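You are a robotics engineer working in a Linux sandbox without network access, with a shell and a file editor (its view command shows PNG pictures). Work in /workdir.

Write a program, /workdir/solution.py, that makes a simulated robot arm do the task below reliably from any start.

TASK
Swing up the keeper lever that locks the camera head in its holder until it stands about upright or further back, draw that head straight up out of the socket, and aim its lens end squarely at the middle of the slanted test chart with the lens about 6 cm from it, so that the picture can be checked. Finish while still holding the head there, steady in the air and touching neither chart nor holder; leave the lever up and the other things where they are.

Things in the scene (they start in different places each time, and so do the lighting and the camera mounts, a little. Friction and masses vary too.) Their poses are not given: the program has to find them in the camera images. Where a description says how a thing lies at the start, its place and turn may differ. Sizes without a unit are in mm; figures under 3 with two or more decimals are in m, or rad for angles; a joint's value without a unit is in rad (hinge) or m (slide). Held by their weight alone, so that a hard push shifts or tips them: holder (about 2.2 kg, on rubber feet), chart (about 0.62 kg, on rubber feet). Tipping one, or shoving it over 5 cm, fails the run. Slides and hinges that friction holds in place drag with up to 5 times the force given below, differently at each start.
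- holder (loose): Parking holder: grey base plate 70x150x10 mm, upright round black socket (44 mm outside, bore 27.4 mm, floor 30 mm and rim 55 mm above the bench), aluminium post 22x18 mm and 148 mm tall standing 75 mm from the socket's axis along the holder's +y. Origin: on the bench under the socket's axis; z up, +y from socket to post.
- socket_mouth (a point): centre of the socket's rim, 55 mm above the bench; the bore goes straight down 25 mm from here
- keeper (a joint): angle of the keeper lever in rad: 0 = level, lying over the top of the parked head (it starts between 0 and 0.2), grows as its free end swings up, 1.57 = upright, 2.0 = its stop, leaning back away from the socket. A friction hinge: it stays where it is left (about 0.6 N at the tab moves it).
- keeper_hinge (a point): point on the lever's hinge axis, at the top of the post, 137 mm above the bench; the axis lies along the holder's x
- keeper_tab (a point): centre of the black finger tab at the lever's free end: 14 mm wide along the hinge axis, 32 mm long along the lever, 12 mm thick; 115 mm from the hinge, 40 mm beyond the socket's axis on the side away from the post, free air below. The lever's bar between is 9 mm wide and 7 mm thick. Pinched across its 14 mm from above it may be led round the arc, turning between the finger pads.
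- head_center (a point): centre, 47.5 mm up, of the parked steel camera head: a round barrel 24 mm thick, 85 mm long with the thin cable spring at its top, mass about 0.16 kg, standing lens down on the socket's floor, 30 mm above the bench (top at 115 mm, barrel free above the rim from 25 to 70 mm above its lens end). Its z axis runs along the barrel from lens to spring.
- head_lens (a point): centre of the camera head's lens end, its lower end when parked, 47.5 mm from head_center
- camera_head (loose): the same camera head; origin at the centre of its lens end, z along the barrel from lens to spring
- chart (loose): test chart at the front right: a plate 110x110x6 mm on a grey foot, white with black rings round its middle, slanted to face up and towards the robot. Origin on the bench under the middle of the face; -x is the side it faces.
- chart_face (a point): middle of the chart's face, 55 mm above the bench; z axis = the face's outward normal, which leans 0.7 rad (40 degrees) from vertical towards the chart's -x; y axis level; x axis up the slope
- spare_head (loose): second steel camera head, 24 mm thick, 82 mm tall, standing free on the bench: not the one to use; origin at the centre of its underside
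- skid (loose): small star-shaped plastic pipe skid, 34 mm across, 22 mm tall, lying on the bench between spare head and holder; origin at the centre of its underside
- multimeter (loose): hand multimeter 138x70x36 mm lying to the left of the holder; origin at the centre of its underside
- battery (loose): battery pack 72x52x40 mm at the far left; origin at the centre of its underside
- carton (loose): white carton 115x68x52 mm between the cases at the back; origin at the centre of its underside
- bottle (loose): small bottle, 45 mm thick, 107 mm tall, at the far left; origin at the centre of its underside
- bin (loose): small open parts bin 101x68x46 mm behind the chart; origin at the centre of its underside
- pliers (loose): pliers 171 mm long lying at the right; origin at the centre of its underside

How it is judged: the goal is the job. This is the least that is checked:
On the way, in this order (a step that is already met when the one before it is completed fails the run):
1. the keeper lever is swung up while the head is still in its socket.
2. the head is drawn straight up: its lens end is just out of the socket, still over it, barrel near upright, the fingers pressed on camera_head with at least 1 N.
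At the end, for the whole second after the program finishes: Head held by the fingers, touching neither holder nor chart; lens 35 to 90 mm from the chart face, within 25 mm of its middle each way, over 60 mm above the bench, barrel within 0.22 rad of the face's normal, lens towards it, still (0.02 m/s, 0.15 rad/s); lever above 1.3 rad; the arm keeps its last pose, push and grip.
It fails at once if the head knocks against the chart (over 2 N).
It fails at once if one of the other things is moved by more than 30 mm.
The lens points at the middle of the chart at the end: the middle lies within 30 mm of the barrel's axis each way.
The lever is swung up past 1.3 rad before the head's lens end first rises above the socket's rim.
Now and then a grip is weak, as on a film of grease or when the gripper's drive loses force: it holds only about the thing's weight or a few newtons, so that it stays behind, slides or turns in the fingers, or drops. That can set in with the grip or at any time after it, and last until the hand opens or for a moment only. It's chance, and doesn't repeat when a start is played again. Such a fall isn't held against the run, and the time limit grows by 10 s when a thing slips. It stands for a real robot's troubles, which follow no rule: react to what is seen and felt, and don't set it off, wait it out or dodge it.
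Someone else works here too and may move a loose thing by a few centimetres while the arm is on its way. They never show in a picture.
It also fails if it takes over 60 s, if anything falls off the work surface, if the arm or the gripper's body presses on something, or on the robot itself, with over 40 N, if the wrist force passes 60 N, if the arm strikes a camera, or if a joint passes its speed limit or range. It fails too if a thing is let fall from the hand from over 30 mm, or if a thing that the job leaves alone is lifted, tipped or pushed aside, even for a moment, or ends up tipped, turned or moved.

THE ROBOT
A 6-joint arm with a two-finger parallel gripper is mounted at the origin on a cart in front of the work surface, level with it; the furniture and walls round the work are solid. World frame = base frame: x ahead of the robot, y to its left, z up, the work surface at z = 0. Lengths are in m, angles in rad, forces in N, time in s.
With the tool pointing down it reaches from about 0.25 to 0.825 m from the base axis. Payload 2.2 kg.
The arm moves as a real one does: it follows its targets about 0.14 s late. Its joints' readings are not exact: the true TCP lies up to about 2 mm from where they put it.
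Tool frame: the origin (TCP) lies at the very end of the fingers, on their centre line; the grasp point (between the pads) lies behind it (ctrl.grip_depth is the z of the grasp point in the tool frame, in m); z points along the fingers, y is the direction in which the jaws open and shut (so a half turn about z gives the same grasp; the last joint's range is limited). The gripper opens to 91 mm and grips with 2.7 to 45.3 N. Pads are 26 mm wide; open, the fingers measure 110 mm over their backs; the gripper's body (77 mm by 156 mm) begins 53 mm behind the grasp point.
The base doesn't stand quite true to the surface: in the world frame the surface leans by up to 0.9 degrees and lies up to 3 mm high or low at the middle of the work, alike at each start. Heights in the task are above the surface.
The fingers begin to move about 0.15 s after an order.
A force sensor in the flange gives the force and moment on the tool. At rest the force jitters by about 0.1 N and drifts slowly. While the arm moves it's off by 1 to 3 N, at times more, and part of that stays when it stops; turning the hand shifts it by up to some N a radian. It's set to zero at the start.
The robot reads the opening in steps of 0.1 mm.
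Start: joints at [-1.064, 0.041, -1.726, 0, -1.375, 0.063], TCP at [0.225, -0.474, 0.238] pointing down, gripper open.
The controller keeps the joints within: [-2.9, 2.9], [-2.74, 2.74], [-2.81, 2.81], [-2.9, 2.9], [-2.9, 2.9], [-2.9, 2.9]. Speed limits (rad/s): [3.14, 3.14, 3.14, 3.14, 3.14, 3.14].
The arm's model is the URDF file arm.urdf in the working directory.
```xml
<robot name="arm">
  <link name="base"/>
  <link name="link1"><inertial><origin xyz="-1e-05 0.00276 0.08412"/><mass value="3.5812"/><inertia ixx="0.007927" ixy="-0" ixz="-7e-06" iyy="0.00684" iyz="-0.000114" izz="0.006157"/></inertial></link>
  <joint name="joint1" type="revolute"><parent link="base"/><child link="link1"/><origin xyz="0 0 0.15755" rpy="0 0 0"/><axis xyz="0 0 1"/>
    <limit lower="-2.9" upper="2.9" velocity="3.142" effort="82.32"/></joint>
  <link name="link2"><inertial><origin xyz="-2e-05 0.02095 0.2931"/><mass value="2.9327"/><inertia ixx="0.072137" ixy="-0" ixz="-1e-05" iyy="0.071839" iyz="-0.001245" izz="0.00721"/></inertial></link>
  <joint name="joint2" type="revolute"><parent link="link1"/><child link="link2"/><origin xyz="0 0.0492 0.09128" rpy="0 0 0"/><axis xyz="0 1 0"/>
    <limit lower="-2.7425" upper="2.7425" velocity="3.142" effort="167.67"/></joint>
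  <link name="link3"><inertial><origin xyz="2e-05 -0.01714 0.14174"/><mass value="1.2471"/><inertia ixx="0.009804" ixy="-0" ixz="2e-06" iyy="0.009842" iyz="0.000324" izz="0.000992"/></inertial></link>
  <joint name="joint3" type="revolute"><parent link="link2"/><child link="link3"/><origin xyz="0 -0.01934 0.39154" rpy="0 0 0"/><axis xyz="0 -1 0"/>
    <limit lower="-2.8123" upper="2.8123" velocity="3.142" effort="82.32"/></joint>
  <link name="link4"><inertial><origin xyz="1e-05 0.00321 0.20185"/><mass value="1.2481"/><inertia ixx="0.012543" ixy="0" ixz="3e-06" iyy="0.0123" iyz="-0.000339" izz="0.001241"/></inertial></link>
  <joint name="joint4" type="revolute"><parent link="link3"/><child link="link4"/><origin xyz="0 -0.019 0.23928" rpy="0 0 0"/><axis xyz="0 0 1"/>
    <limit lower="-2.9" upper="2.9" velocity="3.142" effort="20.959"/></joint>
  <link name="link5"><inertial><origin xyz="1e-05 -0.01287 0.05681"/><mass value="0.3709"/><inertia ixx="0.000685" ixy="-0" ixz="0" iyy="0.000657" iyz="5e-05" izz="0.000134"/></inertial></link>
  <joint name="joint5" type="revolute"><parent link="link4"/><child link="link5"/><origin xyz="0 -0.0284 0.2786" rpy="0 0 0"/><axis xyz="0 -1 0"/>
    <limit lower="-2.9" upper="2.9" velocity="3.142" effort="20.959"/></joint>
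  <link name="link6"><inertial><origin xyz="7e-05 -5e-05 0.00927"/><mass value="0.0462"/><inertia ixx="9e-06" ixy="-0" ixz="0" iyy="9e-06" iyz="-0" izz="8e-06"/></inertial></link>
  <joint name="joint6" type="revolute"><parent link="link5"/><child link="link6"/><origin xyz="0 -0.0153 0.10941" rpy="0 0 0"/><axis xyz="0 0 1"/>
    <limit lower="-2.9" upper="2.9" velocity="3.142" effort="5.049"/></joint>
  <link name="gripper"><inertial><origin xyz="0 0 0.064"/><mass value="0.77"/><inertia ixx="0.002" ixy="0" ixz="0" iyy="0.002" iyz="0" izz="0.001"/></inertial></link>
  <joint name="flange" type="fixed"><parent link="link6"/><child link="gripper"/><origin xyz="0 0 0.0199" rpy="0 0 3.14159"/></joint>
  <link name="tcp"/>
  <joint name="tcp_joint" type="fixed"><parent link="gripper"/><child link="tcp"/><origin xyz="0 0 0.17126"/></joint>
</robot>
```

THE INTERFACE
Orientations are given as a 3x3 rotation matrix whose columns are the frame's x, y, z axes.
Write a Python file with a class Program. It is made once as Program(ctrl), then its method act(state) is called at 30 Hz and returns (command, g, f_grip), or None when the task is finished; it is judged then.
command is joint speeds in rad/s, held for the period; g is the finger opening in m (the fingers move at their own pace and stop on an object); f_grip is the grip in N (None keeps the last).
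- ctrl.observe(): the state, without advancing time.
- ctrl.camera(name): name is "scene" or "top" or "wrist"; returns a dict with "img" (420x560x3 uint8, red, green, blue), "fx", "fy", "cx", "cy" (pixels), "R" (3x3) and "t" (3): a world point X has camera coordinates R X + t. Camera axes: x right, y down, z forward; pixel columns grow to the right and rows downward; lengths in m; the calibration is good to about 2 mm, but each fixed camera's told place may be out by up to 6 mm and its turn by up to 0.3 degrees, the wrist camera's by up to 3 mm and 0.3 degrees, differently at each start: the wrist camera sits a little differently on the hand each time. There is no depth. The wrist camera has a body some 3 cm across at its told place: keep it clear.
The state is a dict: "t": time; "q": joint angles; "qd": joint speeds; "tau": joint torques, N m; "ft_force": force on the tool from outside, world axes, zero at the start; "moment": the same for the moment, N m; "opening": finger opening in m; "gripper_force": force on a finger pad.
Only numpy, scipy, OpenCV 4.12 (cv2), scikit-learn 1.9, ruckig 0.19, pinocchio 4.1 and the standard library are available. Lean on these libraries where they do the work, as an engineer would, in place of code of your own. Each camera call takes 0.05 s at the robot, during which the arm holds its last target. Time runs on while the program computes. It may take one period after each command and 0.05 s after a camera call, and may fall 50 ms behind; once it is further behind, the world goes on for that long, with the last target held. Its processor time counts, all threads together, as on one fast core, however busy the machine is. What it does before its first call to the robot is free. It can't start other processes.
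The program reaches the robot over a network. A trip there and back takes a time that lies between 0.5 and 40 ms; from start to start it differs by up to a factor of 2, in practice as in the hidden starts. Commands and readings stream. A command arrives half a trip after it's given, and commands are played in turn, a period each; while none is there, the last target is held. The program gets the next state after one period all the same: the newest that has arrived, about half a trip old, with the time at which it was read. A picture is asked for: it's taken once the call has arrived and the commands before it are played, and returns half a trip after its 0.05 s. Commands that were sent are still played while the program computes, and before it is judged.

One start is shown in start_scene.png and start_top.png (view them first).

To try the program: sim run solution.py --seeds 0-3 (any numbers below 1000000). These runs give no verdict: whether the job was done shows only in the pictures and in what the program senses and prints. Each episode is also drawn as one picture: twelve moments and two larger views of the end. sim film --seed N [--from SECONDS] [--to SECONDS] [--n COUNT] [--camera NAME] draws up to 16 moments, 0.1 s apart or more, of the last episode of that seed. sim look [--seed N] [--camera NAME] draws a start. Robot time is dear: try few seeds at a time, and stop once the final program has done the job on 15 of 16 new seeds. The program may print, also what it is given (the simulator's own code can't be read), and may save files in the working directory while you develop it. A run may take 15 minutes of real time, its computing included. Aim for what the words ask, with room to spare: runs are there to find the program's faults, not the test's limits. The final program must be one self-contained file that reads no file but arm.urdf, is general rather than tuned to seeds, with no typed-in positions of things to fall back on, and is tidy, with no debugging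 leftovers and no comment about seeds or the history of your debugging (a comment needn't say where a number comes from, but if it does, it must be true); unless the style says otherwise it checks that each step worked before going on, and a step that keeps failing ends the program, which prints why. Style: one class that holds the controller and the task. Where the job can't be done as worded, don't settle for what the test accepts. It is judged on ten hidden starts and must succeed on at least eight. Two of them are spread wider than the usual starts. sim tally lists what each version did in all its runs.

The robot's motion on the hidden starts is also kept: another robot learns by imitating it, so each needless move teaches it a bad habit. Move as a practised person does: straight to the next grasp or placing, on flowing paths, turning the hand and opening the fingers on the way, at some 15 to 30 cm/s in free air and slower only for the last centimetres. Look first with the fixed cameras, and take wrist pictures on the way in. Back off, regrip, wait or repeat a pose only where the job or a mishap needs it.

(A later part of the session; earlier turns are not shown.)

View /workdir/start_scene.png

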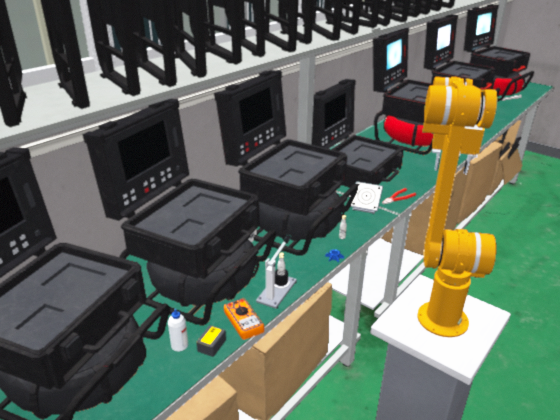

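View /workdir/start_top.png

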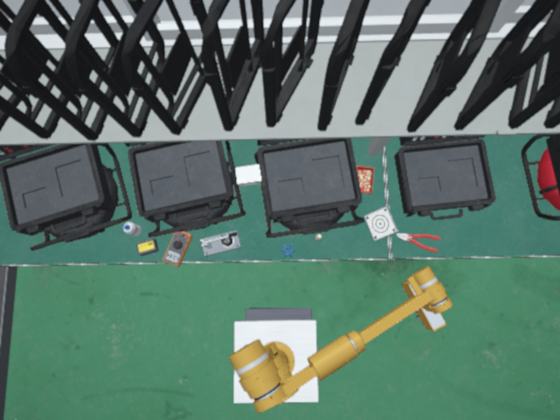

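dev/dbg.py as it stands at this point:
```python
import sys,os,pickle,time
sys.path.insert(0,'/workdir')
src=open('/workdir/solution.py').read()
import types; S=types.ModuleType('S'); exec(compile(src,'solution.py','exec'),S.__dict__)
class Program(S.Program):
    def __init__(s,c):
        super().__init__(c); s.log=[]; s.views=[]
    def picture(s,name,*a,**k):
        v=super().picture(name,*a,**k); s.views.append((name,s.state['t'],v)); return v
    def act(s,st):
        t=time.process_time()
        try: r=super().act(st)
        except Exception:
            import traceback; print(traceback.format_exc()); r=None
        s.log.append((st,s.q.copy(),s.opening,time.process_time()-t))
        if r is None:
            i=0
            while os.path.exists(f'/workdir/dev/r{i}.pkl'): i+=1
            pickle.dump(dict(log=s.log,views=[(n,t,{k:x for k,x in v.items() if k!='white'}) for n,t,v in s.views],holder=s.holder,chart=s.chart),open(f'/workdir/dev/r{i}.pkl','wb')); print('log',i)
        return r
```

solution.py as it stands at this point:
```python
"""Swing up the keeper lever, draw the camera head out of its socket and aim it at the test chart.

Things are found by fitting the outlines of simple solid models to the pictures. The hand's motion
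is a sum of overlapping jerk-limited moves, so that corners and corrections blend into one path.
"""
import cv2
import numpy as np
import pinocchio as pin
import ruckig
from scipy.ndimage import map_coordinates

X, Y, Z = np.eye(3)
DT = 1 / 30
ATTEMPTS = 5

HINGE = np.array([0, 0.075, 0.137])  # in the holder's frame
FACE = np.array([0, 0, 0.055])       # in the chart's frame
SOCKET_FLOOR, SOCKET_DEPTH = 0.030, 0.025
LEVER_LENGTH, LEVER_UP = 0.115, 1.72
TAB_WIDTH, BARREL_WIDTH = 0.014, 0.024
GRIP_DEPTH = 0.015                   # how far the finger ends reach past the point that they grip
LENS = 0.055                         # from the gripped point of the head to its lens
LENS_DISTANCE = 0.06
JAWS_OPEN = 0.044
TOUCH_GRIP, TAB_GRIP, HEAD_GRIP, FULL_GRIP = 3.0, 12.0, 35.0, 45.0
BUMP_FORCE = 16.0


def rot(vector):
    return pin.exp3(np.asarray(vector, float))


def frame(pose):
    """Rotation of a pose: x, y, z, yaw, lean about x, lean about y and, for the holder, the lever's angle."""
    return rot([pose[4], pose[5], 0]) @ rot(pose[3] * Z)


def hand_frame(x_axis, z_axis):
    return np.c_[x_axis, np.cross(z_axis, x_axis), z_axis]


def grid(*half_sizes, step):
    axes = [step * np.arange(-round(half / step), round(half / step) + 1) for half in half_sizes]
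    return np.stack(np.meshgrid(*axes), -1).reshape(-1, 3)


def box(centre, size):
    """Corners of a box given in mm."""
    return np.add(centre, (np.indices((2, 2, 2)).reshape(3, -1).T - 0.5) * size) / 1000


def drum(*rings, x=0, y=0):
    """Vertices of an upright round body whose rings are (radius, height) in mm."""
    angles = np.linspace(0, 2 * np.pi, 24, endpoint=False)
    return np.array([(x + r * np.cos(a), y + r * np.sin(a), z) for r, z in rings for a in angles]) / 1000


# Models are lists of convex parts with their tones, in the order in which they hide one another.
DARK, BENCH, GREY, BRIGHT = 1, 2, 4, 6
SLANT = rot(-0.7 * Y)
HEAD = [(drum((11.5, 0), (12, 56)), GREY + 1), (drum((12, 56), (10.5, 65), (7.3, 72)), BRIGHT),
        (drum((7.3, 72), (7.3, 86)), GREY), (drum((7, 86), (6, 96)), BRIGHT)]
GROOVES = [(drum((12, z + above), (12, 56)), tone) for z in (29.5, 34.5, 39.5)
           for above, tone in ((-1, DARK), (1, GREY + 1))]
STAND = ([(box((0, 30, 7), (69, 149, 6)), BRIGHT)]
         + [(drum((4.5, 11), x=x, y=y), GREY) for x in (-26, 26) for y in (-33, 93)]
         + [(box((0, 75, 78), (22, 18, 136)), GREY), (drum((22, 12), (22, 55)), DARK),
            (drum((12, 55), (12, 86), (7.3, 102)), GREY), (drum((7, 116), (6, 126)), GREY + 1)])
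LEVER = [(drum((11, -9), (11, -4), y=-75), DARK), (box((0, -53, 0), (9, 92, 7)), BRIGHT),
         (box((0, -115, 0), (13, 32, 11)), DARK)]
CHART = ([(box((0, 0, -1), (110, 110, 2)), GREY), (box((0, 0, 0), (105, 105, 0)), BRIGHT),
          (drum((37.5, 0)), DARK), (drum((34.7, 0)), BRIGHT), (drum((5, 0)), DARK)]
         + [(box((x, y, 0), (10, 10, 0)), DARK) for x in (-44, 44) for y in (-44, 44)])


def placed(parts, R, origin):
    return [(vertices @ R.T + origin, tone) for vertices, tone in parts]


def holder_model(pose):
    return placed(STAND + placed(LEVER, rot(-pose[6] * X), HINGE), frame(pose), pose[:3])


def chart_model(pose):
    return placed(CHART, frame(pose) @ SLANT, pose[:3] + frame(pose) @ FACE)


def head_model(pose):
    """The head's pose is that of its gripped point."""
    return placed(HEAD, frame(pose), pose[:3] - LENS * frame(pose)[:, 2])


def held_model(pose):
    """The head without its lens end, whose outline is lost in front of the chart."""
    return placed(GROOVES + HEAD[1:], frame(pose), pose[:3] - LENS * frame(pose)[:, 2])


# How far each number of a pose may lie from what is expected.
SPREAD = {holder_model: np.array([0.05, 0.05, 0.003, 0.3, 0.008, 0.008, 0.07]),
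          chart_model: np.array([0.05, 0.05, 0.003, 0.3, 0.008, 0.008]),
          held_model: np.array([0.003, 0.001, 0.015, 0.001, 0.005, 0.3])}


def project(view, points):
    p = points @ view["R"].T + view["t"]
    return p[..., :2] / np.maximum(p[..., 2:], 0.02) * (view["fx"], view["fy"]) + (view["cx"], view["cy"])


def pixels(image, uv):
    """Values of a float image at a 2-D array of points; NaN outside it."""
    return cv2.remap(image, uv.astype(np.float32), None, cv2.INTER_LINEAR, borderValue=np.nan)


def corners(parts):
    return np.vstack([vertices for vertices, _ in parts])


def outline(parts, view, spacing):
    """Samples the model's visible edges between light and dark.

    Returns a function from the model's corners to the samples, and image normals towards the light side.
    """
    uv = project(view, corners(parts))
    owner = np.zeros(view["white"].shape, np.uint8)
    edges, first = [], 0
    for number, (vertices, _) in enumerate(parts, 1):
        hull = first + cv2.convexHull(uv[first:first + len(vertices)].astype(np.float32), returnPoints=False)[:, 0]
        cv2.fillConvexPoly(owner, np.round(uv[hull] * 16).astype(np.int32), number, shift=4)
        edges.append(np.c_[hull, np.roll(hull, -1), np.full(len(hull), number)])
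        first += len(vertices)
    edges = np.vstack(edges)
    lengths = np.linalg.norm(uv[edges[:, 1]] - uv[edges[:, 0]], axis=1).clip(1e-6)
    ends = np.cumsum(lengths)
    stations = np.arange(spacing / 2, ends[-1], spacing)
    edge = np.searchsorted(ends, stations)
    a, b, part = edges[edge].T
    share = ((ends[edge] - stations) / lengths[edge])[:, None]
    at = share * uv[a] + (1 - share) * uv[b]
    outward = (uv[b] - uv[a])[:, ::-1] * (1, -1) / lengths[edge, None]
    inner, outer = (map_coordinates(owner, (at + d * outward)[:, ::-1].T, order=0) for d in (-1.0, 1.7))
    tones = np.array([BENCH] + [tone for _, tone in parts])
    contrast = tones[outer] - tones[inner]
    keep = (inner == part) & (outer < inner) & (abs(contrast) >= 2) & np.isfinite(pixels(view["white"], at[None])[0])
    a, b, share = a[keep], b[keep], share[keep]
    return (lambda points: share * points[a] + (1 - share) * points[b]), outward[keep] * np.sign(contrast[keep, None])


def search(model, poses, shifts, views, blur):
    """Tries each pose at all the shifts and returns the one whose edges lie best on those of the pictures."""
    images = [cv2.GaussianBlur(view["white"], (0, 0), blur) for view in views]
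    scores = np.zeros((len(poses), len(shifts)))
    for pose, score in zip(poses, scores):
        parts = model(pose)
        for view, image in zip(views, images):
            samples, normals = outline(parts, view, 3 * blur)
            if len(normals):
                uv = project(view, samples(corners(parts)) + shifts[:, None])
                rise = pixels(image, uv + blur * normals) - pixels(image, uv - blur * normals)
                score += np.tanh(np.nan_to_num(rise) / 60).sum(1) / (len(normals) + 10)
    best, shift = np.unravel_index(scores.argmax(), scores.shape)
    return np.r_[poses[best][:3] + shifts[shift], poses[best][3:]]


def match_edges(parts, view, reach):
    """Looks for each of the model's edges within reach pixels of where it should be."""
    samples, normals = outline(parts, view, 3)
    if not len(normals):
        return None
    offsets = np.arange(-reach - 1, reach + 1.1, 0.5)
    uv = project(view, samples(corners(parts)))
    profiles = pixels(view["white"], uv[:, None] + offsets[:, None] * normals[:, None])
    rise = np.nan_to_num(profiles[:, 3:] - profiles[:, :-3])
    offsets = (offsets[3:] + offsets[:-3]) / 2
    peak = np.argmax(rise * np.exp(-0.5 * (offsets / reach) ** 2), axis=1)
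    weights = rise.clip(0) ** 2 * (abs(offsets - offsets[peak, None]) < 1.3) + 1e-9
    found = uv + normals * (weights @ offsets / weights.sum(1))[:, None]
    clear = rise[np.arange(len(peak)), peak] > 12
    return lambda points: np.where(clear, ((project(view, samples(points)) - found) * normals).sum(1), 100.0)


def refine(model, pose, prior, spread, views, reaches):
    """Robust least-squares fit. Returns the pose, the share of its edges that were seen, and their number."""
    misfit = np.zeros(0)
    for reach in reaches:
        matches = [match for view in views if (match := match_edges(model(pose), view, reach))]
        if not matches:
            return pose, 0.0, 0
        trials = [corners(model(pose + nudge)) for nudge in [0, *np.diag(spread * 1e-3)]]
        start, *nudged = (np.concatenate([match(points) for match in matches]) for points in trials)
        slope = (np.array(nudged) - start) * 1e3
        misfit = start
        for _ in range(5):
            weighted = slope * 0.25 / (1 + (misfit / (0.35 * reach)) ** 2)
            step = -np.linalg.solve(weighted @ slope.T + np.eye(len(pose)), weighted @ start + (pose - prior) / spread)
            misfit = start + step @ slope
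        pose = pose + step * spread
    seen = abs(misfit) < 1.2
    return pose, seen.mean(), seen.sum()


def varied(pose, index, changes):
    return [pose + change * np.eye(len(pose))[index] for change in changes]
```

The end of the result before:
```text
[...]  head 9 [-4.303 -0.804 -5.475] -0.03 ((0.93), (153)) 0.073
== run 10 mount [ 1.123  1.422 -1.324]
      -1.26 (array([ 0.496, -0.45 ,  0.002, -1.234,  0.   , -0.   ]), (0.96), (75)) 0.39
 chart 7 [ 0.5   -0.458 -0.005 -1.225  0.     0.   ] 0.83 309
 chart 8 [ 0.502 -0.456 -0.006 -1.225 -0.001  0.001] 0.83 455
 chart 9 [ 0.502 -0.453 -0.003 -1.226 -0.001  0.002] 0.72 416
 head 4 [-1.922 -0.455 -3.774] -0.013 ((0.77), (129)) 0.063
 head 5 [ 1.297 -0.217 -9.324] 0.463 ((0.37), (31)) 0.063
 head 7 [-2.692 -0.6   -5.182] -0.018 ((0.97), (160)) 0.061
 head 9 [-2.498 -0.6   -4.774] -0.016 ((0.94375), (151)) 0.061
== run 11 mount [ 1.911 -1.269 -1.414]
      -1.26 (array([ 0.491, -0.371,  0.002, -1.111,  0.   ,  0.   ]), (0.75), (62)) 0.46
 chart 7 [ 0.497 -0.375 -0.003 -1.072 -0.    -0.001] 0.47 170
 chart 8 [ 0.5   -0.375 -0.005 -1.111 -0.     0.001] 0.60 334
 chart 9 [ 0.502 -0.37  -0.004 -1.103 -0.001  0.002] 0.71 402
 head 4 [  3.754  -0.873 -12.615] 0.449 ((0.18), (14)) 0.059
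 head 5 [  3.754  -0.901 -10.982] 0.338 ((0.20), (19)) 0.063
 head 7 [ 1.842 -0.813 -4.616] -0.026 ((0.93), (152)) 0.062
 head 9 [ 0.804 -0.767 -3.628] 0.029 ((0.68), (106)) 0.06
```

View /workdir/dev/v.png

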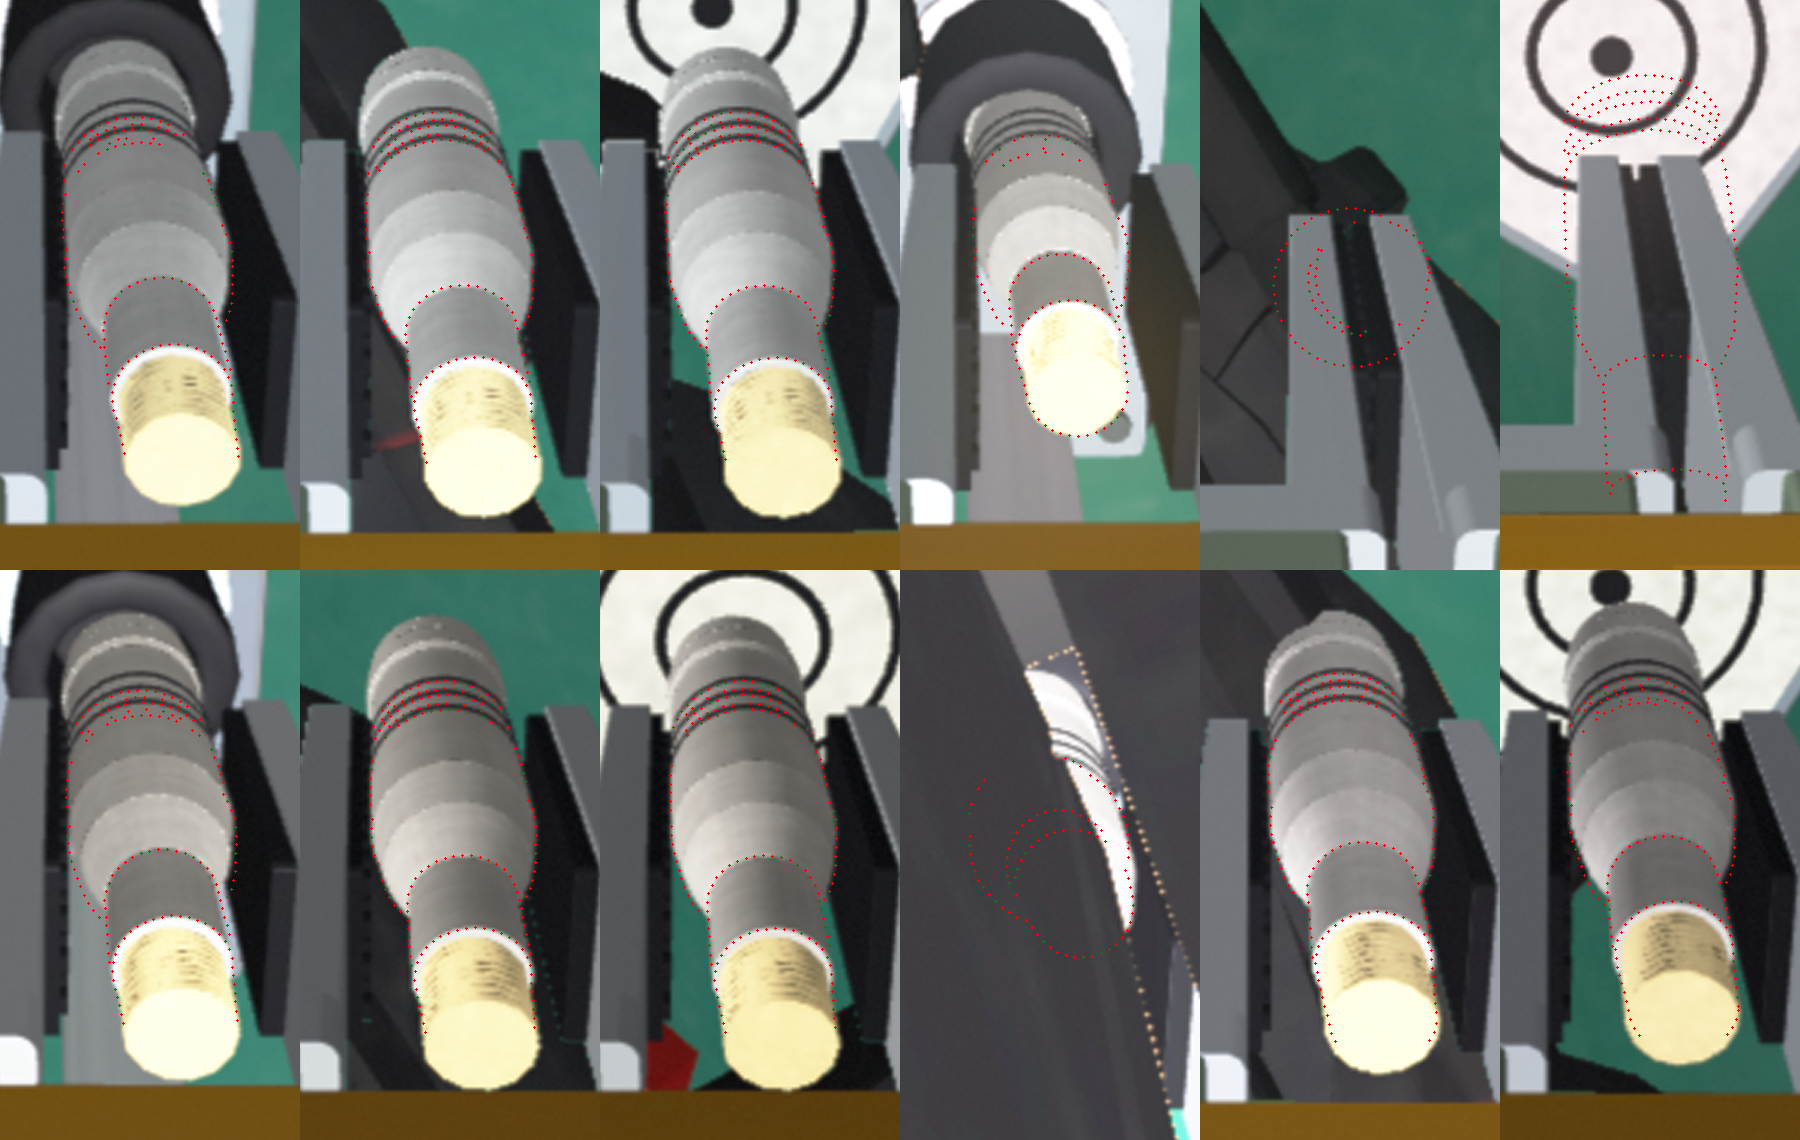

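```bash
cd /workdir; python3 - <<'E'
s=open('solution.py').read()
a=s.index('HEAD = [');b=s.index('STAND = ')
s=s[:a]+'''HEAD = [(drum((11.2, 0), (11.7, 56)), GREY + 1), (drum((11.7, 56), (10.2, 65), (7.1, 72)), BRIGHT),
        (drum((7.1, 72), (7.1, 86)), GREY), (drum((6.8, 86), (5.8, 96)), BRIGHT)]
GROOVES = [(drum((11.7, z + above), (11.7, 56)), tone) for z in (29.5, 34.5, 39.5)
           for above, tone in ((-1, DARK), (1, GREY + 1))]
'''+s[b:]
s=s.replace("          held_model: np","          head_model: np.array([0.05, 0.05, 0.002, 0.001, 0.2, 0.2]),\n          held_model: np")
s=s.replace("TOUCH_GRIP, TAB_GRIP, HEAD_GRIP, FULL_GRIP = 3.0, 12.0, 35.0, 45.0\nBUMP_FORCE = 16.0","TAB_GRIP, HEAD_GRIP, FULL_GRIP = 12.0, 35.0, 45.0\nBUMP_FORCE = 20.0\nCARRY_HEIGHT = 0.175                 # of the finger ends: the head then clears all that stands on the way")
s=s.replace("SLANT = rot(-0.7 * Y)","SLANT = rot(-0.7 * Y)\nFLIP = rot(np.pi * X)")
s+='''

class Mishap(Exception):
    """A step went wrong; the hand backs off before it is tried again."""


class Slip(Mishap):
    """The grip failed; there is nothing to back off from."""


class Program:
    """The task is a generator that yields once per control period."""

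    def __init__(self, ctrl):
        self.ctrl = ctrl
        self.arm = pin.buildModelFromUrdf("arm.urdf")
        self.data = self.arm.createData()
        self.tcp = self.arm.getFrameId("tcp")
        self.script = self.task()
        self.opening, self.grip = JAWS_OPEN, TAB_GRIP
        self.holding = None  # width of what should be between the fingers
        self.poses = {}      # best known pose of each model
        self.in_scene = {}   # the same moment's pose as the scene camera alone sees it
        self.lost_at = None  # where the head left the fingers, unless that was over the socket

    def act(self, state):
        self.state = state
        try:
            next(self.script)
        except StopIteration:
            return None
        return self.advance(), self.opening, self.grip

    # ---- The task

    def task(self):
        self.q = self.state["q"].copy()
        self.force_level = self.state["ft_force"].copy()
        self.halt()
        self.calibrate_wrist()
        if not self.survey():
            print("Stopped: the holder and the chart were not both found.")
            return
        for step in (self.raise_lever, self.show_head):
            for attempt in range(ATTEMPTS):
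                try:
                    yield from step(retry=attempt > 0)
                    break
                except Mishap as mishap:
                    print(f"{self.state['t']:.1f} s, {step.__name__}: {mishap}")
                    yield from self.recover(mishap)
            else:
                print(f"Stopped: {step.__name__} failed {ATTEMPTS} times.")
                return
        print("Done: lens {:.0f} mm from the chart, {:.0f} mm off its middle, {:.2f} rad off square.".format(
            *self.aim_error() * (1000, 1000, 1)))

    def recover(self, mishap):
        self.halt()
        if self.holding != BARREL_WIDTH:
            self.holding, self.opening = None, JAWS_OPEN
            for _ in range(round(1 / DT)):
                if self.state["opening"] > JAWS_OPEN - 0.008:
                    break
                yield
        if not isinstance(mishap, Slip):
            p, R = self.goal
            self.go(p - 0.07 * R[:, 2], speed=0.15)
            while self.moves:
                yield

    def raise_lever(self, retry):
        if retry:
            self.read_lever()
            if self.poses[holder_model][6] > 1.55:
                return
        else:
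            # Coming in from the robot's side gives the wrist camera a view past the cases.
            tab, R = self.tab_grasp()
            yield from self.until(self.go(tab + (-0.085, 0.005, 0.09), R), 0.035)
            yield from self.locate(holder_model, self.picture("wrist"))
        yield from self.grasp(holder_model, self.tab_grasp, TAB_WIDTH, TAB_GRIP)
        start = self.poses[holder_model][6]
        arc = self.follow(lambda s: self.tab_grasp(start + s * (LEVER_UP - start))[0] - self.tab_grasp(start)[0],
                          np.zeros(3), LEVER_LENGTH * abs(LEVER_UP - start), speed=0.2, accel=0.6)
        yield from self.until(arc, 0.001)
        self.holding, self.opening = None, JAWS_OPEN
        self.poses[holder_model][6] = self.in_scene[holder_model][6] = LEVER_UP
        yield from self.pause(0.2)

    def show_head(self, retry):
        if not self.holding:
            yield from self.draw_head() if self.lost_at is None else self.pick_up_head()
        yield from self.aim_head()

    def draw_head(self):
        yield from self.grasp(holder_model, self.parked_grasp, BARREL_WIDTH, HEAD_GRIP)
        self.poses[held_model] = np.zeros(6)
        seat, R = self.goal
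        lift = self.go(seat - (CARRY_HEIGHT - seat[2]) * R[:, 2], speed=0.16, accel=0.5)
        for _ in self.until(lift, 0.04):
            in_socket = self.hand()[0][2] - seat[2] < SOCKET_DEPTH - 0.008
            if in_socket and self.state["gripper_force"] < 0.6 * HEAD_GRIP:
                self.halt()
                yield from self.until(self.go(seat, R, speed=0.06))
                self.holding = None
                raise Slip("the grip went weak, so the head was set back")
            yield

    def pick_up_head(self):
        """Finds the fallen head, lying or standing on bench that was free at the start, and lifts it."""
        spot = np.r_[self.lost_at[:2], self.poses[holder_model][2]]
        yield from self.until(self.go(spot + (-0.12, 0, 0.26), rot(-0.35 * Y) @ FLIP))
        yield from self.pause(0.4)
        views = [self.without_hand(self.picture("wrist")), self.picture("scene")]
        shifts = grid(0.12, 0.3, 0, step=0.005)
        shifts = shifts[~self.light_at_start(spot + shifts, size=5)]
        poses = [np.r_[spot + BARREL_WIDTH / 2 * Z, 0, np.pi / 2 * np.cos(a), np.pi / 2 * np.sin(a)]
                 for a in np.linspace(0, 2 * np.pi, 32, endpoint=False)] + [np.r_[spot + LENS * Z, 0, 0, 0]]
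        guess = search(head_model, poses, shifts, views, 1.5)
        self.poses[head_model], share, _ = refine(head_model, guess, guess, SPREAD[head_model], views[:1], (5, 3, 2))
        if share < 0.4:
            raise Slip("the fallen head is not to be seen")
        p, R = self.fallen_grasp()
        yield from self.until(self.go(np.r_[p[:2], self.goal[0][2]], R), 0.05)
        yield from self.grasp(head_model, self.fallen_grasp, BARREL_WIDTH, HEAD_GRIP)
        (p, R), head = self.goal, self.poses[head_model]
        axis = (R @ FLIP).T @ frame(head)[:, 2]
        self.poses[held_model] = np.r_[0, 0, head[2] - p[2] - GRIP_DEPTH, 0, 0, np.arctan2(axis[0], axis[2])]
        yield from self.until(self.go(np.r_[p[:2], CARRY_HEIGHT], speed=0.16, accel=0.5), 0.04)

    def aim_head(self):
        twist = self.choose_twist()
        carry = self.go(*self.aim_pose(LENS_DISTANCE + 0.05, twist), speed=0.27, accel=0.5)
        yield from self.until(carry, 0.08)
        yield from self.look_ahead()
        self.go(*self.aim_pose(LENS_DISTANCE + 0.05, twist))
        yield from self.until(carry, 0.025)
        approach = self.go(*self.aim_pose(LENS_DISTANCE, twist), speed=0.1, accel=0.4)
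        yield from self.until(approach, 0.025)
        yield from self.look_ahead()
        for _ in range(ATTEMPTS):
            self.go(*self.aim_pose(LENS_DISTANCE, twist), speed=0.1, accel=0.4)
            yield from self.settle()
            slid = yield from self.look_ahead()
            distance, offset, angle = self.aim_error()
            if abs(distance - LENS_DISTANCE) < 0.008 and offset < 0.008 and angle < 0.08 and not slid:
                return
        raise Mishap("the head will not stay aimed")

    def look_ahead(self):
        """Updates the chart and the head's place in the fingers; tells whether the head has slid."""
        view = self.picture("wrist")
        yield from self.locate(chart_model, view)
        yield from self.pause(DT)
        before = self.poses[held_model]
        self.locate_held(view)
        change = self.poses[held_model] - before
        slid = np.linalg.norm(change[:3]) > 0.007 or abs(change[5]) > 0.1
        if slid:
            self.grip = FULL_GRIP
        return slid

    def grasp(self, model, target, width, force):
        """Curves down from the hand's height onto the target, looking once more on the way, and grips."""
        p, R = target()
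        height = self.goal[0][2] - p[2]
        across = self.go(p + height * Z, R)
        yield from self.until(across, np.clip(0.6 * height - 0.005, 0.003, 0.055))
        speed = np.clip(1.3 * height, 0.08, 0.2)
        down = self.go(p, speed=speed, accel=0.5)
        if height > 0.05:
            yield from self.until(down, 0.55 * height)
            yield from self.locate(model, self.picture("wrist"))
            moved = np.linalg.norm(target()[0][:2] - p[:2]) > 0.008
            p, R = target()
            if moved:
                self.halt()
                yield from self.until(self.go(np.r_[p[:2], self.goal[0][2]], R), 0.003)
                down = self.go(p, speed=speed, accel=0.5)
            else:
                self.go(p, R)
        yield from self.until(down, 0.004)
        self.opening, self.grip = 0.0, force
        for _ in self.pause(1.5):
            opening, pressing = self.state["opening"], self.state["gripper_force"] > 2
            if pressing and abs(opening - width) < 0.002:
                self.holding = width
                yield from self.pause(2 * DT)
                return
            if opening < width - 0.003 or (pressing and opening > width + 0.012):
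                break
            yield
        if width == BARREL_WIDTH and opening < width:
            self.lost_at = p
        raise Mishap(f"the fingers found no {1000 * width:.0f} mm grip")

    # ---- Where the hand should be

    def over_holder(self, point):
        """Grips a point of the holder from above, jaws along the hinge, camera on the side away from the post."""
        pose = self.poses[holder_model]
        R = frame(pose)
        return pose[:3] + R @ (point - GRIP_DEPTH * Z), hand_frame(-R[:, 1], -R[:, 2])

    def tab_grasp(self, angle=None):
        angle = self.poses[holder_model][6] if angle is None else angle
        return self.over_holder(HINGE - LEVER_LENGTH * rot(-angle * X) @ Y)

    def parked_grasp(self):
        return self.over_holder((SOCKET_FLOOR + LENS) * Z)

    def fallen_grasp(self):
        head = self.poses[head_model]
        axis = frame(head)[:, 2]
        if axis[2] > 0.7:
            return head[:3] - GRIP_DEPTH * Z, FLIP
        along = np.r_[axis[:2], 0] / np.linalg.norm(axis[:2])
        return head[:3] - 0.008 * Z, hand_frame(along * np.sign(along @ head[:3]), -Z)

    def chart_face(self):
        pose = self.poses[chart_model]
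        return pose[:3] + frame(pose) @ FACE, frame(pose) @ SLANT

    def aim_pose(self, distance, twist):
        middle, face = self.chart_face()
        held = self.poses[held_model]
        grip = face @ rot(twist * Z) @ frame(held).T
        return middle + (distance + LENS) * face[:, 2] - grip @ (held[:3] + GRIP_DEPTH * Z), grip @ FLIP

    def choose_twist(self):
        """The hand's turn about the barrel: a short one, within reach, in which the head leans on a pad."""
        level = self.chart_face()[1][:, 1]

        def cost(twist):
            R = self.aim_pose(LENS_DISTANCE, twist)[1]
            return np.linalg.norm(pin.log3(R @ self.goal[1].T)) + abs(R[:, 1] @ level)

        twists = sorted(np.linspace(-np.pi, np.pi, 36, endpoint=False), key=cost)
        for twist in twists:
            p, R = self.aim_pose(LENS_DISTANCE, twist)
            if R[2, 2] < -0.5 and np.all(abs(self.inverse(p, R, steps=20)) < self.arm.upperPositionLimit - 0.25):
                return twist
        raise Mishap("the chart cannot be reached with this grip")

    def aim_error(self):
        """The lens's distance from the chart and from its middle line, and the barrel's angle to that line."""
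        (p, R), (middle, face), held = self.hand(), self.chart_face(), self.poses[held_model]
        axis = R @ FLIP @ frame(held)[:, 2]
        lens = face.T @ (p + R @ FLIP @ (held[:3] + GRIP_DEPTH * Z) - LENS * axis - middle)
        return np.array([lens[2], np.hypot(*lens[:2]), np.arccos(min(axis @ face[:, 2], 1))])

    # ---- Seeing

    def picture(self, name):
        """Adds the picture's whiteness, in which the green bench is dark."""
        view = dict(self.ctrl.camera(name))
        view["white"] = view["img"].min(2).astype(np.float32)
        if name == "wrist":
            R = view["R"].T @ self.camera_turn
            p = -view["R"].T @ view["t"] - R @ self.camera_told
            view.update(hand=(p, R), t=-view["R"] @ (p + R @ self.camera_place), opening=self.state["opening"])
        return view

    def calibrate_wrist(self):
        """Finds the wrist camera's true place on the hand from where it sees the two finger ends."""
        view, (p, R) = self.ctrl.camera("wrist"), self.hand()
        self.camera_turn, self.camera_told = view["R"] @ R, R.T @ (-view["R"].T @ view["t"] - p)
        front, half = 0.013, self.state["opening"] / 2 + 0.0021
        y, z = np.arange(-0.06, 0.06, 0.0002), np.arange(-0.03, 0.015, 0.0002)
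        uv = project(view, (front * X + y[None, :, None] * Y + z[:, None, None] * Z) @ R.T + p)
        rgb = pixels(view["img"].astype(np.float32), uv)
        across, green = np.gradient(rgb.min(2)[z < -0.012].mean(0)), rgb[..., 1] - rgb[..., 0]
        ends = []
        for side in (-1, 1):
            pad_edge = y[np.argmax(side * across * (abs(side * y - half) < 0.006))]
            along = np.gradient(green[:, abs(y - pad_edge - side * 0.003) < 0.0015].mean(1))
            ends.append((front, pad_edge, z[np.argmax(along)]))
        place = front * X - (np.mean(ends, 0) - self.camera_told) * 2 * half / (ends[1][1] - ends[0][1])
        self.camera_place = place if np.linalg.norm(place - self.camera_told) < 0.007 else self.camera_told

    def without_hand(self, view):
        p, R = view["hand"]
        hidden = np.zeros(view["white"].shape, np.uint8)
        hidden[345:] = 1
        blocks = [box((0, side * (view["opening"] * 500 + 5), -31), (32, 14, 68)) for side in (-1, 1)]
        if self.holding:
            held = self.poses[held_model]
            blocks.append((corners(head_model(held)) * (1.2, 1.2, 1.1) + GRIP_DEPTH * Z) @ FLIP)
        for block in blocks:
            cv2.fillConvexPoly(hidden, cv2.convexHull(project(view, block @ R.T + p).astype(np.int32)), 1)
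        return dict(view, white=np.where(hidden, np.float32("nan"), view["white"]))

    def light_at_start(self, points, size):
        """Which of these bench points had something light on them in the first picture from above."""
        light = pixels(cv2.blur(self.first_top["white"], (size, size)), project(self.first_top, points)[None])[0]
        return light > np.nanmedian(light) + 20

    def survey(self):
        """Searches the whole strip of bench within reach for the holder and the chart."""
        views = self.first_top, scene = self.picture("top"), self.picture("scene")
        strip = grid(0.15, 0.62, 0, step=0.007) + 0.52 * X
        strip = strip[self.light_at_start(strip, size=11)]
        for model, pose, yaws in ((holder_model, np.r_[np.zeros(6), 0.1], np.arange(-1, 1, 0.14)),
                                  (chart_model, np.zeros(6), np.arange(-2.2, 0.2, 0.14))):
            guess = search(model, varied(pose, 3, yaws), strip, views, 1.0)
            self.poses[model], share, _ = refine(model, guess, guess, SPREAD[model], views, (3, 3, 2, 2))
            self.in_scene[model] = self.fit_scene(model, self.poses[model], scene)[0]
            if share < 0.3:
                return False
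        return True

    def fit_scene(self, model, pose, view):
        guess = search(model, varied(pose, 3, (-0.15, 0, 0.15)), grid(0.06, 0.06, 0, step=0.004), [view], 1.0)
        return refine(model, guess, pose, SPREAD[model], [view], (3, 2, 2))

    def locate(self, model, view):
        """Updates a pose from a wrist picture or, if that is blocked, by the shift that the scene camera sees."""
        pose, view = self.poses[model], self.without_hand(view)
        guess = search(model, varied(pose, 3, (-0.15, 0, 0.15)), grid(0.06, 0.06, 0, step=0.005), [view], 2.5)
        yield from self.pause(DT)
        found, share, count = refine(model, guess, pose, SPREAD[model], [view], (8, 5, 3, 2))
        seen = share > 0.42 and count > 70
        if seen:
            self.poses[model] = found
        if model not in self.in_scene or (seen and np.linalg.norm(found[:2] - pose[:2]) < 0.012):
            return
        yield from self.pause(DT)
        now, share, _ = self.fit_scene(model, self.poses[model], self.picture("scene"))
        shift = now - self.in_scene[model]
        if seen or (share > 0.6 and np.linalg.norm(shift[:2]) > 0.008):
            self.in_scene[model] = now
            if not seen:
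                pose[[0, 1, 3]] += shift[[0, 1, 3]]

    def read_lever(self):
        view, pose = self.picture("scene"), self.in_scene[holder_model]
        angles = varied(pose, 6, np.arange(0, 2.01, 0.05) - pose[6])
        guess = search(holder_model, angles, grid(0.05, 0.05, 0, step=0.003), [view], 1.0)
        pose[6] = self.poses[holder_model][6] = refine(holder_model, guess, guess, SPREAD[holder_model], [view], (2, 2))[0][6]

    def locate_held(self, view):
        """Fits the head in the frame of the grip, in which it may have slid, or turned about the jaws' axis."""
        p, R = view["hand"]
        view = dict(view, R=view["R"] @ R @ FLIP, t=view["R"] @ (p - GRIP_DEPTH * R[:, 2]) + view["t"],
                    white=view["white"].copy())
        view["white"][366:] = np.nan
        held = self.poses[held_model]

        def fit(guess):
            return refine(held_model, guess, held, SPREAD[held_model], [view], (3, 2, 2))

        fits = [fit(held)]
        if fits[0][1] < 0.85:
            shifts = (grid(0.005, 0, 0.018, step=0.0012) - 0.012 * Z) @ frame(held).T
            guess = search(held_model, varied(held, 5, np.arange(-0.6, 0.61, 0.075)), shifts, [view], 1.3)
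            fits += [fit(near) for near in varied(guess, 5, (-0.07, 0, 0.07))]
        found, share, count = max(fits, key=lambda result: result[2])
        if share > 0.55 and count > 50:
            self.poses[held_model] = found

    # ---- Moving

    def forward(self, q):
        pin.framesForwardKinematics(self.arm, self.data, q)
        return self.data.oMf[self.tcp].translation.copy(), self.data.oMf[self.tcp].rotation.copy()

    def hand(self):
        return self.forward(self.state["q"])

    def inverse(self, p, R, steps):
        q = self.q.copy()
        for _ in range(steps):
            at, turned = self.forward(q)
            J = pin.computeFrameJacobian(self.arm, self.data, q, self.tcp, pin.LOCAL_WORLD_ALIGNED)
            dq = np.linalg.solve(J.T @ J + 1e-5 * np.eye(6), J.T @ np.r_[p - at, pin.log3(R @ turned.T)])
            q += dq / max(1, abs(dq).max() / 0.25)
        return q

    def halt(self):
        """Drops all moves and stays where the hand now is."""
        self.moves = []
        self.origin = self.goal = self.hand()

    def follow(self, path, turn, length, speed, accel):
        """Starts a move on top of those under way; path(s) is its displacement as s runs from 0 to 1."""
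        request, timing = ruckig.InputParameter(1), ruckig.Trajectory(1)
        request.current_position, request.target_position = [0], [length]
        request.max_velocity, request.max_acceleration, request.max_jerk = [speed], [accel], [6 * accel]
        ruckig.Ruckig(1).calculate(request, timing)
        move = dict(path=path, turn=turn, length=length, timing=timing, t=0.0, left=length)
        self.moves.append(move)
        self.goal = self.goal[0] + path(1), rot(turn) @ self.goal[1]
        return move

    def go(self, p, R=None, speed=0.3, accel=0.7):
        shift = p - self.goal[0]
        turn = np.zeros(3) if R is None else pin.log3(R @ self.goal[1].T)
        length = max(np.linalg.norm(shift), 0.2 * np.linalg.norm(turn), 1e-4)
        return self.follow(lambda s: s * shift, turn, length, speed, accel)

    def advance(self):
        """Advances all moves by one period and returns the joint speeds."""
        p, R = self.origin
        for move in self.moves:
            move["t"] += DT
            move["left"] = move["length"] - move["timing"].at_time(min(move["t"], move["timing"].duration))[0][0]
            s = 1 - move["left"] / move["length"]
            p, R = p + move["path"](s), rot(s * move["turn"]) @ R
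        if all(move["t"] >= move["timing"].duration for move in self.moves):
            self.moves, self.origin = [], self.goal
        limit = self.arm.upperPositionLimit - 0.05
        dq = self.inverse(p, R, steps=2).clip(-limit, limit) - self.q
        dq /= max(1, abs(dq).max() / (2.2 * DT))
        self.q += dq
        return dq / DT

    def watch(self):
        """Raises if the hand hits something or loses what it holds."""
        push = self.state["ft_force"] - self.force_level
        self.force_level += push * DT
        if np.linalg.norm(push) > BUMP_FORCE:
            raise Mishap("the hand ran into something")
        if self.holding and self.state["opening"] < self.holding - 0.003:
            p = self.hand()[0]
            if self.holding == BARREL_WIDTH and np.linalg.norm((p - self.parked_grasp()[0])[:2]) > 0.015:
                self.lost_at = p
            self.holding = None
            raise Slip("it slipped from the fingers")

    def until(self, move, left=0.0):
        while move["left"] > left + 1e-6:
            yield
            self.watch()

    def pause(self, seconds):
        for _ in range(round(seconds / DT)):
            yield
            self.watch()

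    def settle(self):
        while self.moves:
            yield from self.pause(DT)
        yield from self.pause(0.3)
'''
open('solution.py','w').write(s)
E
cat > dev/dbg.py <<'E'
import sys,os,pickle,time,json
import numpy as np
np.set_printoptions(precision=4,suppress=True,linewidth=170)
src=open('/workdir/solution.py').read()
import types; S=types.ModuleType('S'); exec(compile(src,'solution.py','exec'),S.__dict__)
cur={}
_r=S.refine
def refine(model,*a):
    r=_r(model,*a); print(f"  {cur.get('t',0):.2f} {model.__name__} n={len(a[3])} {r[0]} {r[1]:.2f} {r[2]}"); return r
S.refine=refine
class Program(S.Program):
    def __init__(s,c):
        super().__init__(c); s.log=[]; s.views=[]
    def picture(s,name,*a,**k):
        v=super().picture(name,*a,**k); s.views.append((name,s.state['t'],v)); return v
    def inject(s,r): return r
    def act(s,st):
        t=time.process_time(); cur['t']=st['t']
        try: r=super().act(st)
        except Exception:
            import traceback; print(traceback.format_exc()); r=None
        s.log.append((st,s.q.copy(),s.opening,time.process_time()-t))
        if r is None:
            for n in('scene','top'): s.picture(n)
            i=0
            while True:
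                try: f=open(f'/workdir/dev/r{i}.pkl','xb'); break
                except FileExistsError: i+=1
            pickle.dump(dict(log=s.log,views=[(n,t,{k:x for k,x in v.items() if k!='white'}) for n,t,v in s.views],poses={k.__name__:v for k,v in s.poses.items()}),f); f.close(); print('log',i,st['q'].round(2))
            return None
        return s.inject(r)
E
sim run dev/dbg.py --seeds 8-11
```

```text
seed 8: ran (15.21 s, 0.61 s of it while the program computed)
  peaks (forces smoothed over 0.04 s; joint_speed as a share of its limit): {'wrist_N': 9.75, 'joint_speed': 0.37}; upsets: ['chart was moved 16 mm at 12.2 s']
  printed:
      0.00 holder_model n=2 [ 0.4502  0.2068  0.0067 -0.037   0.001   0.0018  0.1535] 0.88 157
      0.00 holder_model n=1 [ 0.4528  0.2039  0.0066 -0.0313  0.0006  0.0024  0.1465] 0.88 96
      0.00 chart_model n=2 [ 0.4686 -0.4286  0.0008 -1.3149  0.0001 -0.0002] 0.72 59
      0.00 chart_model n=1 [ 0.4789 -0.4488  0.0011 -1.3222 -0.0001 -0.0004] 1.00 38
      3.28 holder_model n=1 [ 0.4482  0.2145  0.0026 -0.0358  0.0046  0.0087  0.1133] 0.75 138
      4.34 holder_model n=1 [ 0.4473  0.2146  0.0006 -0.0368 -0.      0.0092  0.1161] 0.92 306
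      7.99 holder_model n=1 [ 0.4468  0.2139  0.0002 -0.0379  0.0042  0.0099  1.7197] 0.89 290
      11.81 chart_model n=1 [ 0.4712 -0.4311 -0.0058 -1.3448 -0.0007  0.0006] 0.81 413
      11.84 held_model n=1 [-0.0008 -0.0003 -0.0019  0.     -0.0019 -0.0133] 0.99 159
      12.60 chart_model n=1 [ 0.4823 -0.4132 -0.0053 -1.3432 -0.001   0.002 ] 0.77 331
      12.63 chart_model n=1 [ 0.4912 -0.4426 -0.005  -1.3282 -0.001   0.0019] 0.90 38
      12.72 held_model n=1 [-0.0008 -0.0004 -0.0019  0.     -0.0028 -0.013 ] 0.93 153
      13.77 chart_model n=1 [ 0.4814 -0.4127 -0.0043 -1.3413 -0.0001  0.0023] 0.79 415
      13.80 held_model n=1 [-0.0007 -0.0004 -0.0018  0.     -0.0035 -0.012 ] 0.96 156
    Done: lens 59 mm from the chart, 2 mm off its middle, 0.00 rad off square.
    log 14 [-0.33  0.04 -2.17 -0.93 -0.74  2.7 ]
seed 9: ran (15.39 s, 0.53 s of it while the program computed)
  peaks (forces smoothed over 0.04 s; joint_speed as a share of its limit): {'wrist_N': 8.37, 'joint_speed': 0.4}; upsets: ['chart was moved 22 mm at 12.5 s']
  printed:
      0.00 holder_model n=2 [ 0.4568  0.1341 -0.0026 -0.2508  0.0006  0.0005  0.1037] 0.88 151
      0.00 holder_model n=1 [ 0.4542  0.1352 -0.0025 -0.2691  0.0006  0.0011  0.124 ] 0.92 99
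      0.00 chart_model n=2 [ 0.4627 -0.3455 -0.0009 -1.0481  0.      0.0001] 0.91 72
      0.00 chart_model n=1 [ 0.4598 -0.3436 -0.0007 -1.0318 -0.0002  0.0001] 1.00 45
      2.98 holder_model n=1 [ 0.4539  0.1394 -0.0033 -0.2792  0.0021  0.0024  0.1509] 0.85 104
      4.06 holder_model n=1 [ 0.4513  0.1373 -0.0017 -0.2731  0.0001  0.0067  0.1302] 0.88 296
      7.65 holder_model n=1 [ 0.4507  0.1363 -0.0007 -0.275   0.0031  0.0073  1.72  ] 0.90 289
    9.0 s, show_head: the grip went weak, so the head was set back
      12.07 chart_model n=1 [ 0.4624 -0.3523 -0.005  -1.0401  0.0004  0.0003] 0.85 418
      12.10 held_model n=1 [-0.0019 -0.0006 -0.0023 -0.     -0.0006 -0.022 ] 0.95 156
      12.82 chart_model n=1 [ 0.4456 -0.3593 -0.0058 -1.0405 -0.0009  0.0025] 0.83 464
      12.85 chart_model n=1 [ 0.4431 -0.3634 -0.0056 -1.057  -0.0009  0.0024] 0.78 32
      12.93 held_model n=1 [-0.0019 -0.0006 -0.0023 -0.     -0.0006 -0.0229] 0.95 158
      13.96 chart_model n=1 [ 0.4457 -0.3578 -0.004  -1.0409 -0.0011  0.0038] 0.79 412
      13.99 held_model n=1 [-0.002  -0.0006 -0.0023 -0.     -0.0007 -0.0231] 0.94 158
    Done: lens 58 mm from the chart, 1 mm off its middle, 0.00 rad off square.
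    log 15 [-0.37 -0.27 -2.44 -0.83 -0.54  2.52]
seed 10: ran (14.13 s, 0.46 s of it while the program computed)
  peaks (forces smoothed over 0.04 s; joint_speed as a share of its limit): {'wrist_N': 15.92, 'joint_speed': 0.31}
  printed:
      0.00 holder_model n=2 [0.5428 0.0826 0.0019 0.0235 0.0013 0.     0.0964] 0.79 128
      0.00 holder_model n=1 [0.5436 0.0808 0.0017 0.0219 0.0008 0.0003 0.0877] 0.80 79
      0.00 chart_model n=2 [ 0.4957 -0.4496  0.002  -1.244   0.0003  0.    ] 0.95 76
      0.00 chart_model n=1 [ 0.4963 -0.4535  0.0021 -1.2242  0.0002 -0.0001] 1.00 40
      2.83 holder_model n=1 [ 0.5442  0.0828 -0.0007  0.0133  0.0023  0.0016  0.054 ] 0.66 170
      3.88 holder_model n=1 [ 0.5446  0.099  -0.0004  0.1657  0.0045  0.001   0.0255] 0.10 33
      3.92 holder_model n=1 [ 0.546   0.0781 -0.0007  0.0235  0.0023  0.0021  0.0643] 0.76 74
      7.62 holder_model n=1 [ 0.5427  0.084  -0.0022  0.0186  0.0027  0.0034  1.72  ] 0.29 93
      7.66 holder_model n=1 [ 0.5459  0.078  -0.0007  0.0197  0.0023  0.0025  1.7153] 0.78 77
      11.09 chart_model n=1 [ 0.5005 -0.4581 -0.0061 -1.2258  0.0001  0.0002] 0.83 393
      11.12 held_model n=1 [-0.0008 -0.0003 -0.002   0.     -0.0025 -0.0103] 0.95 156
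      11.88 chart_model n=1 [ 0.5026 -0.4547 -0.0053 -1.2264 -0.0004  0.001 ] 0.80 379
      11.92 held_model n=1 [-0.0008 -0.0004 -0.002   0.     -0.0042 -0.0103] 0.95 155
      12.70 chart_model n=1 [ 0.5019 -0.4538 -0.0042 -1.2264 -0.0005  0.0015] 0.79 408
      12.73 held_model n=1 [-0.0006 -0.0003 -0.0017  0.     -0.0051 -0.0084] 0.94 150
    Done: lens 59 mm from the chart, 1 mm off its middle, 0.00 rad off square.
    log 12 [-0.44  0.07 -2.14 -0.92 -0.59  2.53]
seed 11: ran (13.67 s, 0.48 s of it while the program computed)
  peaks (forces smoothed over 0.04 s; joint_speed as a share of its limit): {'wrist_N': 10.45, 'joint_speed': 0.37}
  printed:
      0.00 holder_model n=2 [ 0.5306  0.0483  0.0029 -0.2638  0.0006  0.0026  0.1633] 0.72 120
      0.00 holder_model n=1 [ 0.5317  0.048   0.0031 -0.2678  0.0007  0.0034  0.1876] 0.79 78
      0.00 chart_model n=2 [ 0.4911 -0.3709  0.0019 -1.102   0.0003  0.0001] 0.74 59
      0.00 chart_model n=1 [ 0.4953 -0.3759  0.002  -1.1228  0.      0.0001] 0.85 35
      2.73 holder_model n=1 [ 0.5362  0.0518  0.0009 -0.2903  0.0055  0.0072  0.1551] 0.54 95
      3.81 holder_model n=1 [ 0.5321  0.0444  0.0003 -0.1748  0.0054  0.0077  0.1373] 0.08 31
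      3.84 holder_model n=1 [ 0.5332  0.0463  0.0011 -0.2686  0.0055  0.0079  0.1808] 0.76 74
      7.48 holder_model n=1 [ 0.5984 -0.0029  0.0007 -0.4283  0.0042  0.007   1.7272] 0.05 19
      7.52 holder_model n=1 [ 0.5327  0.0472  0.0009 -0.267   0.0043  0.008   1.7433] 0.78 77
      10.59 chart_model n=1 [ 0.4987 -0.376  -0.0051 -1.1054 -0.0004 -0.0006] 0.57 266
      10.62 held_model n=1 [-0.0004 -0.0006 -0.0039  0.     -0.0035  0.0276] 0.71 112
      10.62 held_model n=1 [ 0.0014 -0.0005 -0.0035 -0.     -0.0033 -0.0155] 0.92 151
      10.62 held_model n=1 [ 0.0014 -0.0005 -0.0035  0.     -0.0037 -0.0152] 0.94 156
      10.62 held_model n=1 [ 0.0014 -0.0005 -0.0035  0.     -0.0035 -0.0151] 0.95 156
      11.34 chart_model n=1 [ 0.5023 -0.3714 -0.0067 -1.102  -0.001   0.0012] 0.79 367
      11.38 held_model n=1 [ 0.0017 -0.0005 -0.0027  0.     -0.0059 -0.011 ] 0.95 147
      12.22 chart_model n=1 [ 0.5017 -0.3704 -0.0048 -1.1032 -0.0005  0.0034] 0.76 393
      12.26 held_model n=1 [ 0.0018 -0.0005 -0.0025  0.     -0.0078 -0.0096] 0.96 153
    Done: lens 58 mm from the chart, 1 mm off its middle, 0.00 rad off square.
    log 13 [-0.31 -0.07 -2.28 -0.93 -0.59  2.54]
seed 8 drawn, picture: /workdir/pics/film_23_8.png
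seed 9 drawn, picture: /workdir/pics/film_23_9.png
seed 10 drawn, picture: /workdir/pics/film_23_10.png
seed 11 drawn, picture: /workdir/pics/film_23_11.png
4 run
```

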